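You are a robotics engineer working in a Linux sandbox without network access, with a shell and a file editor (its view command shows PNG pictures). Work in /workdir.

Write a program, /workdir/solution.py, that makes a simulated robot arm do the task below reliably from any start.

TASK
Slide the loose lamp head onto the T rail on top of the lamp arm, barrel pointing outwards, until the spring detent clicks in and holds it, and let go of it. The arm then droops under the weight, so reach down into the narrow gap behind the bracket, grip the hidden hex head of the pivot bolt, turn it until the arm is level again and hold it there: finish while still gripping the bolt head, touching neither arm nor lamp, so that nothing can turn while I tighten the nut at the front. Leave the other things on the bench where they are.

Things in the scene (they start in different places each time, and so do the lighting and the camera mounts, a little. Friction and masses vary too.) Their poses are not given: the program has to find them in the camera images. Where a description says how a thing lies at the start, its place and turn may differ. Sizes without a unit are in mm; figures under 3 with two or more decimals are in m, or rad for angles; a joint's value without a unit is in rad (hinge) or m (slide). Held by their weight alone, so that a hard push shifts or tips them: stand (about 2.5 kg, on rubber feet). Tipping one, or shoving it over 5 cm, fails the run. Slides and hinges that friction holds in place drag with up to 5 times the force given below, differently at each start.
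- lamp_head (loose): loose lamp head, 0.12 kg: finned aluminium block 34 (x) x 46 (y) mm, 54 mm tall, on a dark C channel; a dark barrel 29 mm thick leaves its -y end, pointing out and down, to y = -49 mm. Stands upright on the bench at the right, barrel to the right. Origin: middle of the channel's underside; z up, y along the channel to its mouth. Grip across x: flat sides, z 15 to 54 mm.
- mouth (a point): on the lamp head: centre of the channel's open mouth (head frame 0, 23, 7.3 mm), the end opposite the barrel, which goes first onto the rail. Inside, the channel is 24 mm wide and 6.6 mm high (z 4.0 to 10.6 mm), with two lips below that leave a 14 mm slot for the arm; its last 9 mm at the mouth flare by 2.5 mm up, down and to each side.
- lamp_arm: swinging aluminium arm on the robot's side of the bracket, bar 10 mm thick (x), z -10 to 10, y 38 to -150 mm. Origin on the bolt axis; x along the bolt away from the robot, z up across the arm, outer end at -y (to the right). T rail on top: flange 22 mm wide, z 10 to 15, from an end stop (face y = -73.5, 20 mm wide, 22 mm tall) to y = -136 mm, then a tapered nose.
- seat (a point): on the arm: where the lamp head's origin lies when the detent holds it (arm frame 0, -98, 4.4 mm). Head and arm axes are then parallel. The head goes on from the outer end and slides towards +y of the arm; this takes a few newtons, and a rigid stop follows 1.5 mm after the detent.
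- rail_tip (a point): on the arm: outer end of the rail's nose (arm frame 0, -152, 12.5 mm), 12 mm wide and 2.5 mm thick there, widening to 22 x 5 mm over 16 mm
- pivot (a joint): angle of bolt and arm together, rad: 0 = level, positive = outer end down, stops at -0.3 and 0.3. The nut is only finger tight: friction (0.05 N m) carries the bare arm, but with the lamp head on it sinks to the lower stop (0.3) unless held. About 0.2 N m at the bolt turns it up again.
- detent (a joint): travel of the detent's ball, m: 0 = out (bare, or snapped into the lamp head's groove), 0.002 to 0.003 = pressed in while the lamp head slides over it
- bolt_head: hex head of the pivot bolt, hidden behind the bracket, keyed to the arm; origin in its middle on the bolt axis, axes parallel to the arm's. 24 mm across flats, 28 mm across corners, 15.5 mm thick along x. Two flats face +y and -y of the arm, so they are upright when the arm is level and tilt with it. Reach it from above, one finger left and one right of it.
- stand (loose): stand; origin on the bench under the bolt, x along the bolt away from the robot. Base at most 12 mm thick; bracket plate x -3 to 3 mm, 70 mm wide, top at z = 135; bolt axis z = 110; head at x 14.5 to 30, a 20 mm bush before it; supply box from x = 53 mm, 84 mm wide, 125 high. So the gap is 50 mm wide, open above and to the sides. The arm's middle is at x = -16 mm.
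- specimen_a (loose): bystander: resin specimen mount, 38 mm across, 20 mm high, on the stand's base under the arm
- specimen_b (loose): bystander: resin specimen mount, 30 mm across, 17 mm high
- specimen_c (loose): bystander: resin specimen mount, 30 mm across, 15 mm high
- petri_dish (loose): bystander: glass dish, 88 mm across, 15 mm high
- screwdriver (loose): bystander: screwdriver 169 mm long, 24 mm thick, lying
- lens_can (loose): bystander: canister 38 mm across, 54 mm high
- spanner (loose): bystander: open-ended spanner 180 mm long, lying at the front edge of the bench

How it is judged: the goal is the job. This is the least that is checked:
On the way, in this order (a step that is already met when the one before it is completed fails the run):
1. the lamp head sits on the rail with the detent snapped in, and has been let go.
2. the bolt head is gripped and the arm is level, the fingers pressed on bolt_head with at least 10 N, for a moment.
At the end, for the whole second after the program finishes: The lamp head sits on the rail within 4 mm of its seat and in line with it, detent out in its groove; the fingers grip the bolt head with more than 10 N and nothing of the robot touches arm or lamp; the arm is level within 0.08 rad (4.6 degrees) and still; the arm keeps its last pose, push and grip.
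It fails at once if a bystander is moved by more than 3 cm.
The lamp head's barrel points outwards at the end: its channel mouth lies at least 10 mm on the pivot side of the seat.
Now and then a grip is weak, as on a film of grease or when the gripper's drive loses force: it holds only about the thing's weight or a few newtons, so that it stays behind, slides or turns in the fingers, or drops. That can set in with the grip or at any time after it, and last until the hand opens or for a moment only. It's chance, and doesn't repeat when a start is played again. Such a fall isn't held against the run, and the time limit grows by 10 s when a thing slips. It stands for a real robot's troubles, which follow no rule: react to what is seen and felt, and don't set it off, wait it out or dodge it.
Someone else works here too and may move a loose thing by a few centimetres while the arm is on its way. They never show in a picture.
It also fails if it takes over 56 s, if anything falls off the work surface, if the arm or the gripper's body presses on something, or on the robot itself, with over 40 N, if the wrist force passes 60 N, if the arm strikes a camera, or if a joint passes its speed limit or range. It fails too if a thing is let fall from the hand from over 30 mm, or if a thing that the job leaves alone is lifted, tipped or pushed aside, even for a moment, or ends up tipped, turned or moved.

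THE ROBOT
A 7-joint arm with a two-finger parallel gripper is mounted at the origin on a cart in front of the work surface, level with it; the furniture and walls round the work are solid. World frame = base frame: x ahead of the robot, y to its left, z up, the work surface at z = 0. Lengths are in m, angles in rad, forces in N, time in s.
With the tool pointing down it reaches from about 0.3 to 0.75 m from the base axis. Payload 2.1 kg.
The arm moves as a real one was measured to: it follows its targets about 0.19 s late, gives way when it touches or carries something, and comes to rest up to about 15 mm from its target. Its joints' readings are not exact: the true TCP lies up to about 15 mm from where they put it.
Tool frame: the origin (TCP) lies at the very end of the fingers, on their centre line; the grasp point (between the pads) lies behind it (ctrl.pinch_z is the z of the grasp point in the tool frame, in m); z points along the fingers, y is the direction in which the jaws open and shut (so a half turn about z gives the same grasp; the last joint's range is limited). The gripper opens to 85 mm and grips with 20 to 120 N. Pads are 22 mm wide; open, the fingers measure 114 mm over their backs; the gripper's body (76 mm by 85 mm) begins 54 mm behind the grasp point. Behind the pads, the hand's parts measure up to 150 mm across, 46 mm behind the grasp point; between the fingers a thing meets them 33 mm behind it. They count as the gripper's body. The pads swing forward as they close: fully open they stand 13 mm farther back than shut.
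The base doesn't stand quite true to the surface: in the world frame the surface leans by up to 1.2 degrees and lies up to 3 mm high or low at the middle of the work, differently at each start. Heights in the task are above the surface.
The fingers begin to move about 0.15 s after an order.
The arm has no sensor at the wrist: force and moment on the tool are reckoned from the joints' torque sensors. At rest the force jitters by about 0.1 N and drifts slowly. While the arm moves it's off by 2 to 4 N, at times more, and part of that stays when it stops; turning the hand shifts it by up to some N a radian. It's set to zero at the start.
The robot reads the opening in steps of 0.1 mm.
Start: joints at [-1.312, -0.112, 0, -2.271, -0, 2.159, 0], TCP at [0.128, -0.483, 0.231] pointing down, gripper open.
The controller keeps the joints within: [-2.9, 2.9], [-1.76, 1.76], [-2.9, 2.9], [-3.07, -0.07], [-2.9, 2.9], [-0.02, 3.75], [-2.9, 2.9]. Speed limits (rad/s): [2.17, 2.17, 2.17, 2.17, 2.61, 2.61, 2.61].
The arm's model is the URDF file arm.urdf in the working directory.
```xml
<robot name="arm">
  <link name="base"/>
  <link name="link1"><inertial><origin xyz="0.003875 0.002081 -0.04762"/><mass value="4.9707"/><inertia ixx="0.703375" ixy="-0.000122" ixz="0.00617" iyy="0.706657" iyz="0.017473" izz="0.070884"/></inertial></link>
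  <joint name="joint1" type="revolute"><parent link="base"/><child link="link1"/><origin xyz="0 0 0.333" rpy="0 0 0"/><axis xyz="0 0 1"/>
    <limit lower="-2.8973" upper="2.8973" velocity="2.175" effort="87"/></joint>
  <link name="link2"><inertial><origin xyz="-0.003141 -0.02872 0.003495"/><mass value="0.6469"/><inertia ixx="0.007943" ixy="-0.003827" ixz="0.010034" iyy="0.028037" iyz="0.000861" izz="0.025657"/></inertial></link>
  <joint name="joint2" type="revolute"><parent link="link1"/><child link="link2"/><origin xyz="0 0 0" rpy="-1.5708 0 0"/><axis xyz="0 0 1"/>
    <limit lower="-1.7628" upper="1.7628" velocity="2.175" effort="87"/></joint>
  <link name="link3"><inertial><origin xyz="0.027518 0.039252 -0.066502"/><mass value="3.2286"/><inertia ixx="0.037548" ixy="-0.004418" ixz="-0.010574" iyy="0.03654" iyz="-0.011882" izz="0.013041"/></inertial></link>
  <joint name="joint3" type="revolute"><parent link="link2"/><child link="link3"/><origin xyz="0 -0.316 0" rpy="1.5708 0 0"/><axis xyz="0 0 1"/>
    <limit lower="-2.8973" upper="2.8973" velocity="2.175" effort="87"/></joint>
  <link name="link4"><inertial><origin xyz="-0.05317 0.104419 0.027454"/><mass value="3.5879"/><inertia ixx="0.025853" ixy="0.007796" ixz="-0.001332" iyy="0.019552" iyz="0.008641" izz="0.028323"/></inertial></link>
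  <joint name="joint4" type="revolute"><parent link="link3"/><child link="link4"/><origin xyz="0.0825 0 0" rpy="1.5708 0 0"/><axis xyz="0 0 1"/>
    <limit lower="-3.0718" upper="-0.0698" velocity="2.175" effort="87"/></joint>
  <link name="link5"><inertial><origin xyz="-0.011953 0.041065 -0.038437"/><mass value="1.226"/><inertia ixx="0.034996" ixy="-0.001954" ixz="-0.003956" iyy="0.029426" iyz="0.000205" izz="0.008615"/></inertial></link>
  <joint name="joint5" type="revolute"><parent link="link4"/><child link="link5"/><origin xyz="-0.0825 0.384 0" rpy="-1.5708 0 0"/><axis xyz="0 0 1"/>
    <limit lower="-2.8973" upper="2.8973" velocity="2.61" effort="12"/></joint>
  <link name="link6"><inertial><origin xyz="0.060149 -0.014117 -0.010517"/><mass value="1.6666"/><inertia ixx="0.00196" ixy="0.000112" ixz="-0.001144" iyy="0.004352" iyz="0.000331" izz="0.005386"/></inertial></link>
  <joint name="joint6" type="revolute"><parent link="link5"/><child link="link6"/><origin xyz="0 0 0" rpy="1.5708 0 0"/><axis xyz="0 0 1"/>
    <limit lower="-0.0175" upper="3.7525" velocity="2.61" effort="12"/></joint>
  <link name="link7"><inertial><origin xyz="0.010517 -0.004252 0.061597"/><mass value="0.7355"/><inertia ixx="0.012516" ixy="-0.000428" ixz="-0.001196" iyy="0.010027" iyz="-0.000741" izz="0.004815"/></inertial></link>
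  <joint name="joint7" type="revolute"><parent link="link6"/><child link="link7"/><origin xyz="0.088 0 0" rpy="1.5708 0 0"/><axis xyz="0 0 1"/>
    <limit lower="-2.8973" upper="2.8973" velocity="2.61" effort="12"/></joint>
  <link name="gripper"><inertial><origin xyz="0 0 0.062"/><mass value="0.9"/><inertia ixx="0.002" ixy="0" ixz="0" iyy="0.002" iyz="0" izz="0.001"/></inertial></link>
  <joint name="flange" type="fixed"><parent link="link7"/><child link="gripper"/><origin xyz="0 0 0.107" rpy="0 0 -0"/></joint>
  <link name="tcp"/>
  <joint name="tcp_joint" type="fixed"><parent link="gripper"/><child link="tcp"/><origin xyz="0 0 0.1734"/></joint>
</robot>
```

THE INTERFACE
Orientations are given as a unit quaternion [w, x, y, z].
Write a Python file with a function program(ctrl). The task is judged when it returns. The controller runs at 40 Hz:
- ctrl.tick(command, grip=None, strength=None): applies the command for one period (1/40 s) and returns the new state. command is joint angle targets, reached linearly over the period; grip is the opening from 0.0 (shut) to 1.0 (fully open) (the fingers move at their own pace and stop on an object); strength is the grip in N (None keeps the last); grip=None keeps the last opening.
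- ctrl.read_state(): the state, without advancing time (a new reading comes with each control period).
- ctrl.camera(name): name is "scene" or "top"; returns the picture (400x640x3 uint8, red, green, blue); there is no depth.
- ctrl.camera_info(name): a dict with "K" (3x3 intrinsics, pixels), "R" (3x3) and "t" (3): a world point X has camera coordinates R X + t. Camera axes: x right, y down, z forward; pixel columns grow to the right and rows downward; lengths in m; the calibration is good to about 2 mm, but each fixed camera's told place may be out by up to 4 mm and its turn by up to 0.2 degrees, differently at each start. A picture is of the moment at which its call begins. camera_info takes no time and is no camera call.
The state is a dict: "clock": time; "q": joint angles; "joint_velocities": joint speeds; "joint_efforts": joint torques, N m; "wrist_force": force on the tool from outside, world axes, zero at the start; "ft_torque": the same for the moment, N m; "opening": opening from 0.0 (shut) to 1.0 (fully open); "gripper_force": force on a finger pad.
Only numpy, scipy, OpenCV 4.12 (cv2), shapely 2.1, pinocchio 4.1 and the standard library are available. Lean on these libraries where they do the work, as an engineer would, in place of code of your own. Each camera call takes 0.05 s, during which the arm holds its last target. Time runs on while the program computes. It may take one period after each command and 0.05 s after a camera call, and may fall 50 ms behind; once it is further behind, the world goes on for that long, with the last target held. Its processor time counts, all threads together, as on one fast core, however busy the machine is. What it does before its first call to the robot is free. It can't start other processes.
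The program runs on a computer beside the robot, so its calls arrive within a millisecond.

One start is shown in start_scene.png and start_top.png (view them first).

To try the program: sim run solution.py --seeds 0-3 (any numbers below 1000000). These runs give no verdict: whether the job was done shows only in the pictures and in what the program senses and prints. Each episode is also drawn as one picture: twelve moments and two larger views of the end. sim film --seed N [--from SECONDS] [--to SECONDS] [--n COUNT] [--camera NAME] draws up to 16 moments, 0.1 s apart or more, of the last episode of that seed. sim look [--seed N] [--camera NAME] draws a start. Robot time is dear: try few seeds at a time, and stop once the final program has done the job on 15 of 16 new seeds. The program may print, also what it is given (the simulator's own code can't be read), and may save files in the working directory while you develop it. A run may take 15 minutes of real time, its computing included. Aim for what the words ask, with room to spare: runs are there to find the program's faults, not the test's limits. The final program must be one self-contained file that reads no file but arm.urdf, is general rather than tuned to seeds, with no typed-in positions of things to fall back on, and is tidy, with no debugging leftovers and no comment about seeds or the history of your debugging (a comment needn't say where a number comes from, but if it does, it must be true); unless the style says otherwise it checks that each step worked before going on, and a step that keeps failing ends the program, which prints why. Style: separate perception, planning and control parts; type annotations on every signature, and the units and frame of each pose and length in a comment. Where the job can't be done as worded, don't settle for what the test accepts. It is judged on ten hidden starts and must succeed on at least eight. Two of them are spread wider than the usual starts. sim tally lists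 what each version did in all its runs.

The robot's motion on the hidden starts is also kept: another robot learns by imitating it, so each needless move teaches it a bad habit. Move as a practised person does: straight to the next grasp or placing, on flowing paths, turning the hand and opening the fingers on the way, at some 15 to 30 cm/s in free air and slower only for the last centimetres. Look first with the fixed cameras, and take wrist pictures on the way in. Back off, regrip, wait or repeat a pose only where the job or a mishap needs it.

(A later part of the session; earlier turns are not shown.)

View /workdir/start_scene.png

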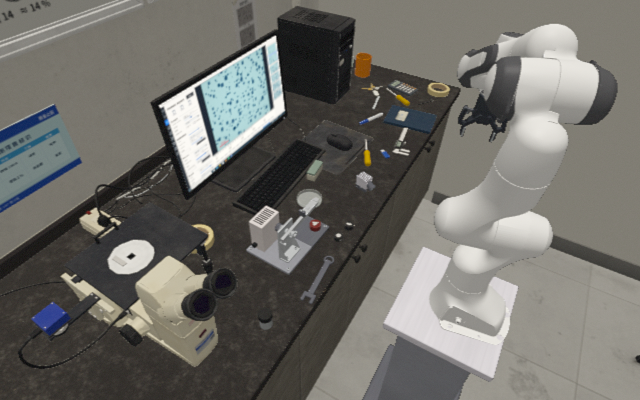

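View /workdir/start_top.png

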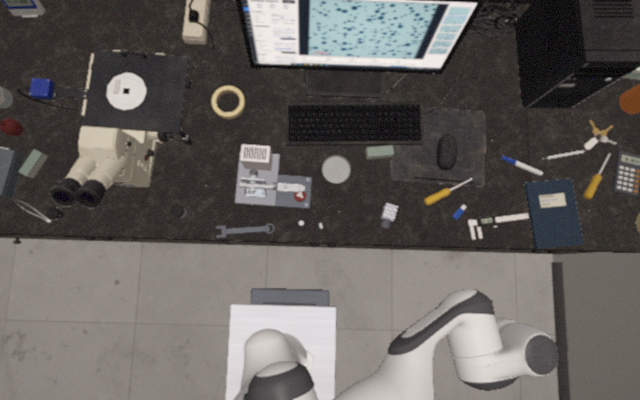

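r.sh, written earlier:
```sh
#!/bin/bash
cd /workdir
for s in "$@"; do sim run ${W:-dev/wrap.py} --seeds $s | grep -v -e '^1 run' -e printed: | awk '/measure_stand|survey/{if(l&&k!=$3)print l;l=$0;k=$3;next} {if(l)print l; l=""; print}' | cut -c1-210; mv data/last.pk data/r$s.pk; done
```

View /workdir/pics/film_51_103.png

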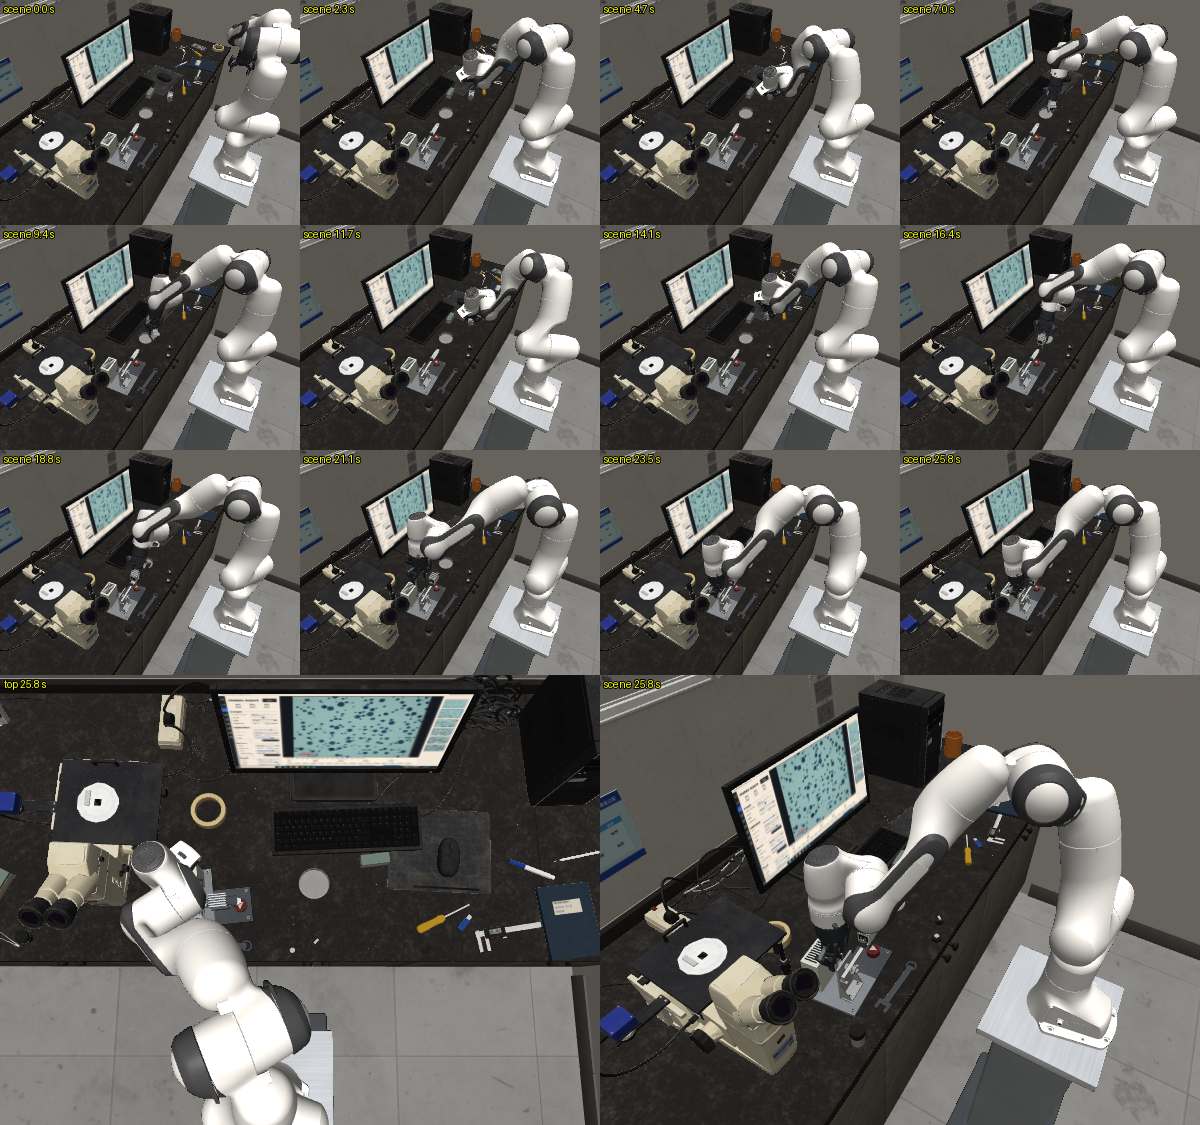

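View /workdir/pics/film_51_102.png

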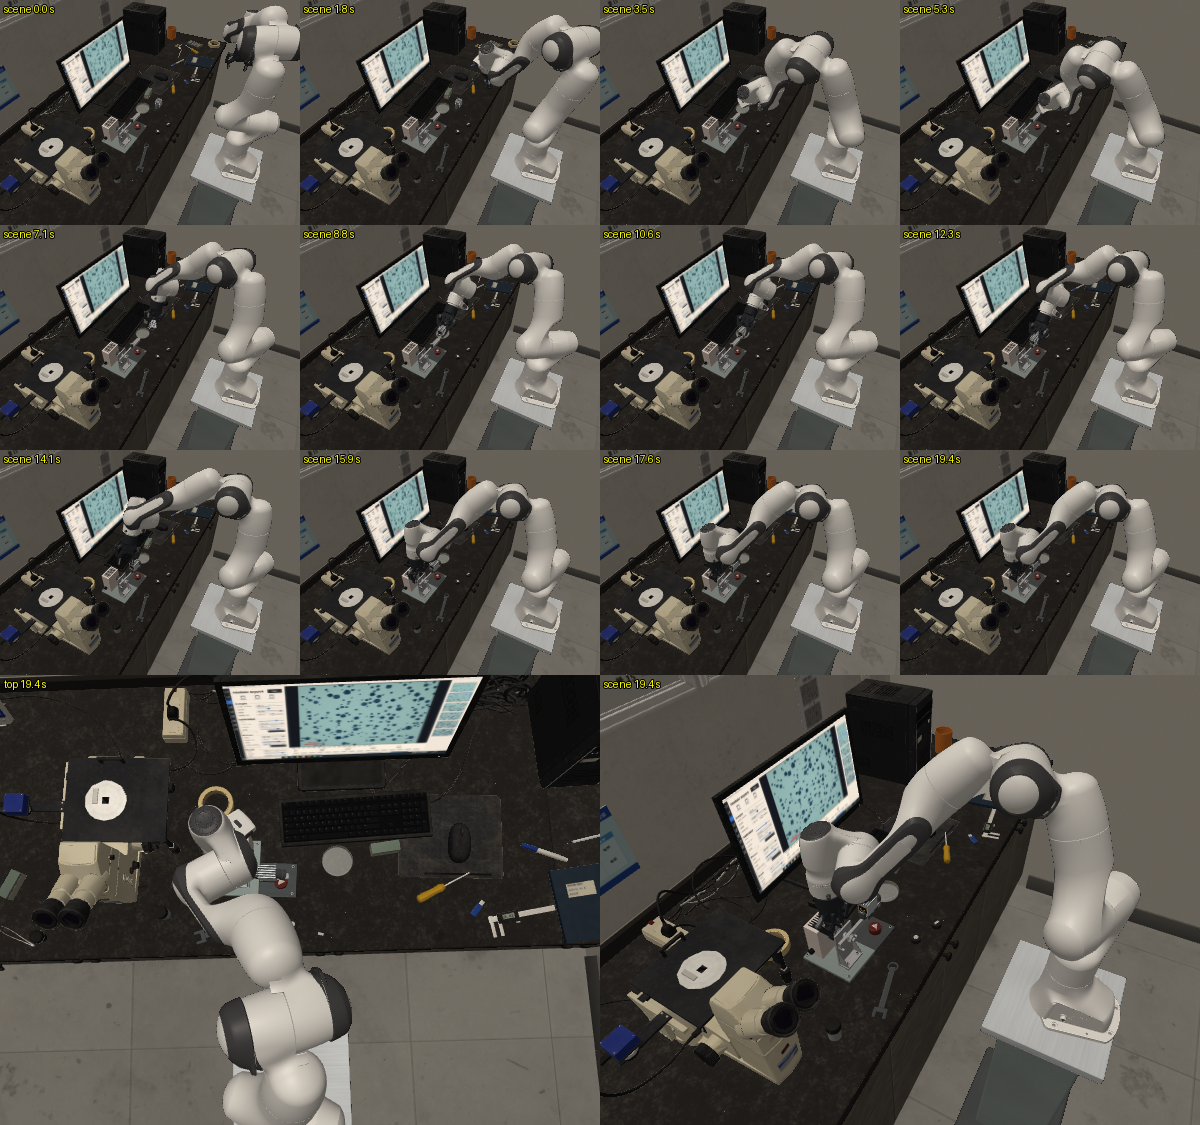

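```bash
cd /workdir && dev/r.sh 103 102
```

```text
seed 103: ran (25.96 s, 1.43 s of it while the program computed)
  peaks (forces smoothed over 0.04 s; joint_speed as a share of its limit): {'wrist_N': 8.22, 'joint_speed': 0.66}; upsets: ['lamp_head was moved 18 mm at 1.6 s']
     0.10- 0.10 survey            mis 0.08 sup 442 [ 0.4925 -0.3026 -0.0007 -2.8444  0.0065 -0.0021] d [-0.0013  0.004  -0.0007  0.0354  0.0065 -0.0021]
     0.89- 1.09 measure_stand     mis 0.14 sup 5549 [ 0.4895  0.2452  0.0026  0.1148  0.0028 -0.0106 -0.064   0.0057 -0.0023] d [-0.0007 -0.0021  0.0026  0.0148  0.0028 -0.0106 -0.064  -0.0008 -0.0002]
     2.42- 2.47 fit_loose_head    mis 0.16 sup 157 [ 0.4932 -0.3214 -2.8241] d [ 0.0011 -0.0032  0.001 ]
     2.64- 2.72 fit_loose_head    mis 0.16 sup 160 [ 0.4933 -0.3217 -2.8266] d [-0.0002  0.0001 -0.0052]
     2.72- 2.84 track_fingers     mis 0.09 sup 0 [0.0008 0.0039 0.0002] d [0.0008 0.0039 0.0002]
     3.04- 3.12 fit_loose_head    mis 0.19 sup 236 [ 0.4925 -0.3197 -2.8194] d [ 0.     -0.0004 -0.    ]
     3.32- 3.39 fit_loose_head    mis 0.19 sup 236 [ 0.4925 -0.3197 -2.8199] d [ 0.0001 -0.0004 -0.0012]
     3.39- 3.42 track_fingers     mis 0.06 sup 4 [-0.      0.0132  0.0047] d [-0.      0.0132  0.0047]
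     7.47- 7.67 track_held_head   mis 0.30 sup 367 [ 0.0015  0.0127  0.0012 -0.0192  0.0303  0.4974] d [ 0.0015  0.0127  0.0012 -0.0165 -0.0087 -0.0037]
     8.17- 8.27 track_held_head   mis 0.14 sup 529 [ 0.0021  0.0115  0.0008 -0.0236  0.0343  0.4249] d [-0.0003  0.0011 -0.0009 -0.0061 -0.0056  0.0048]
    the lamp head is slipping in the fingers; going for a new grip
    11.97-11.97 fit_loose_head    mis 0.14 sup 153 [ 0.4909 -0.3129 -2.8884] d [ 0.0002 -0.     -0.0083]
    15.73-15.93 track_held_head   mis 0.15 sup 448 [ 0.0014  0.013   0.0029 -0.0062  0.0378  0.4646] d [-0.0007  0.0015  0.0022 -0.0033 -0.001  -0.0361]
    16.18-16.38 track_stand       mis 0.14 sup 5398 [ 0.4894  0.2451  0.1144 -0.0154] d [-0.     -0.0001  0.0005  0.0012]
    16.48-16.61 track_held_head   mis 0.10 sup 153 [-0.0012  0.0128  0.0026 -0.0065  0.0382  0.4598] d [-0.0026 -0.0003 -0.0004 -0.0003  0.0004 -0.0048]
    16.76-16.91 track_held_head   mis 0.09 sup 150 [-0.0017  0.0131  0.0032 -0.007   0.0379  0.4543] d [-0.0006  0.0003  0.0006 -0.0004 -0.0002 -0.0055]
    19.51-19.51 fit_lamp          mis 0.14 sup 394 [-0.0063  0.0014] d [-0.0008 -0.    ]
    20.23-20.28 fit_lamp          mis 0.13 sup 470 [-0.0016  0.0012] d [0.0009 0.0001]
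    21.31-21.36 fit_lamp          mis 0.11 sup 474 [-0.0047  0.0013] d [ 0.0021 -0.0001]
    21.36-21.36 track_stand       mis 0.17 sup 2660 [0.4894 0.2451 0.1214 0.0054] d [ 0.     -0.      0.007   0.0101]
    21.58-21.68 track_stand       mis 0.19 sup 2502 [0.4895 0.245  0.123  0.0108] d [ 0.0001 -0.0003 -0.0008  0.0033]
    21.83-21.88 fit_lamp          mis 0.11 sup 475 [0.012  0.0011] d [0.0005 0.0003]
    21.88-21.96 track_fingers     mis 0.15 sup 43 [-0.0047  0.0124  0.0026] d [-0.0021 -0.0001  0.0002]
    23.53-23.53 fit_lamp          mis 0.14 sup 453 [0.0159 0.0042] d [0.0003 0.0005]
    23.53-23.53 track_stand       mis 0.17 sup 3084 [0.4894 0.2452 0.1213 0.0207] d [-0.0001  0.0003 -0.0017  0.0047]
    23.53-23.53 track_stand       mis 0.20 sup 2906 [0.4895 0.245  0.1194 0.0143] d [ 0.0001 -0.0005 -0.0035 -0.0102]
    23.53-23.53 fit_lamp          mis 0.14 sup 452 [0.0093 0.0037] d [0.0041 0.0007]
    holding: lamp arm +0.5 degrees from level, lamp head +3.7 mm from its seat, grip 59 N
seed 103 drawn, picture: /workdir/pics/film_52_103.png
seed 102: ran (18.61 s, 1.26 s of it while the program computed)
  peaks (forces smoothed over 0.04 s; joint_speed as a share of its limit): {'wrist_N': 6.76, 'joint_speed': 0.58}; upsets: ['lamp_head was moved 26 mm at 1.9 s']
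     0.10- 0.10 survey            mis 0.09 sup 442 [ 0.5218 -0.2124 -0.001  -3.054   0.0056  0.0044] d [-0.0001  0.0011 -0.001   0.0876  0.0056  0.0044]
     0.88- 0.98 measure_stand     mis 0.08 sup 5886 [ 0.5682  0.1434 -0.0041 -0.0608  0.0114 -0.0034  0.0458  0.0082 -0.0012] d [ 0.0008  0.0003 -0.0041  0.0392  0.0114 -0.0034  0.0458  0.0026 -0.0055]
     2.68- 2.76 fit_loose_head    mis 0.19 sup 222 [ 0.4976 -0.2041 -3.0616] d [-0.0076  0.0006  0.079 ]
     2.93- 3.01 fit_loose_head    mis 0.17 sup 236 [ 0.4973 -0.2048 -3.0475] d [ 0.0002 -0.0008 -0.0061]
     3.01- 3.08 track_fingers     mis 0.08 sup 38 [-0.0005  0.0118  0.013 ] d [-0.0005  0.0118  0.013 ]
     3.31- 3.38 fit_loose_head    mis 0.16 sup 166 [ 0.4971 -0.2038 -3.0507] d [ 0.0002 -0.0004 -0.021 ]
     3.56- 3.63 fit_loose_head    mis 0.16 sup 166 [ 0.4971 -0.2039 -3.0518] d [ 0.0001 -0.0003 -0.0191]
     3.63- 3.71 track_fingers     mis 0.09 sup 39 [-0.001   0.0111  0.0139] d [-0.0004 -0.0007  0.0008]
     7.76- 7.96 track_held_head   mis 0.18 sup 381 [ 0.0048  0.0083  0.0106 -0.003   0.0296  0.7673] d [ 0.0057 -0.0028 -0.0033  0.0002 -0.0093 -0.0126]
     8.46- 8.56 track_held_head   mis 0.16 sup 399 [ 0.0055  0.0077  0.0072 -0.0044  0.0264  0.7282] d [ 0.001   0.0001 -0.0051 -0.0003 -0.0039 -0.0058]
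     8.71- 8.91 track_held_head   mis 0.17 sup 378 [ 0.0057  0.0065  0.0057 -0.0038  0.0282  0.7575] d [ 0.0009 -0.0017 -0.0049 -0.0008 -0.0014 -0.0098]
     9.13- 9.13 track_held_head   mis 0.16 sup 391 [ 0.005   0.0054  0.0078 -0.0062  0.0305  0.6932] d [ 0.0004 -0.     -0.0024  0.0004 -0.0018  0.006 ]
     9.54- 9.74 track_held_head   mis 0.19 sup 343 [ 0.0061  0.0059  0.0045 -0.0043  0.0277  0.7582] d [ 0.0003 -0.0006 -0.0011 -0.0005 -0.0005  0.0007]
     9.89- 9.89 track_held_head   mis 0.18 sup 353 [ 0.0058  0.0057  0.0042 -0.0067  0.0272  0.6899] d [-0.0001 -0.0001 -0.0014  0.     -0.001   0.0122]
    12.73-12.73 fit_lamp          mis 0.15 sup 332 [0.0805 0.0032] d [0.0103 0.0008]
    12.73-12.73 fit_lamp          mis 0.19 sup 301 [0.1168 0.0057] d [-0.0045 -0.0004]
    13.51-13.56 fit_lamp          mis 0.13 sup 390 [ 0.0835 -0.    ] d [0.0053 0.    ]
    14.68-14.71 fit_lamp          mis 0.11 sup 421 [0.082  0.0005] d [ 0.0021 -0.    ]
    14.71-14.76 track_fingers     mis 0.15 sup 67 [ 0.0032  0.0119 -0.0018] d [-0.0026  0.0019 -0.003 ]
    17.01-17.01 fit_lamp          mis 0.14 sup 523 [ 0.0194 -0.0002] d [0.0008 0.0007]
    holding: lamp arm +1.1 degrees from level, lamp head -0.2 mm from its seat, grip 60 N
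seed 102 drawn, picture: /workdir/pics/film_53_102.png
```

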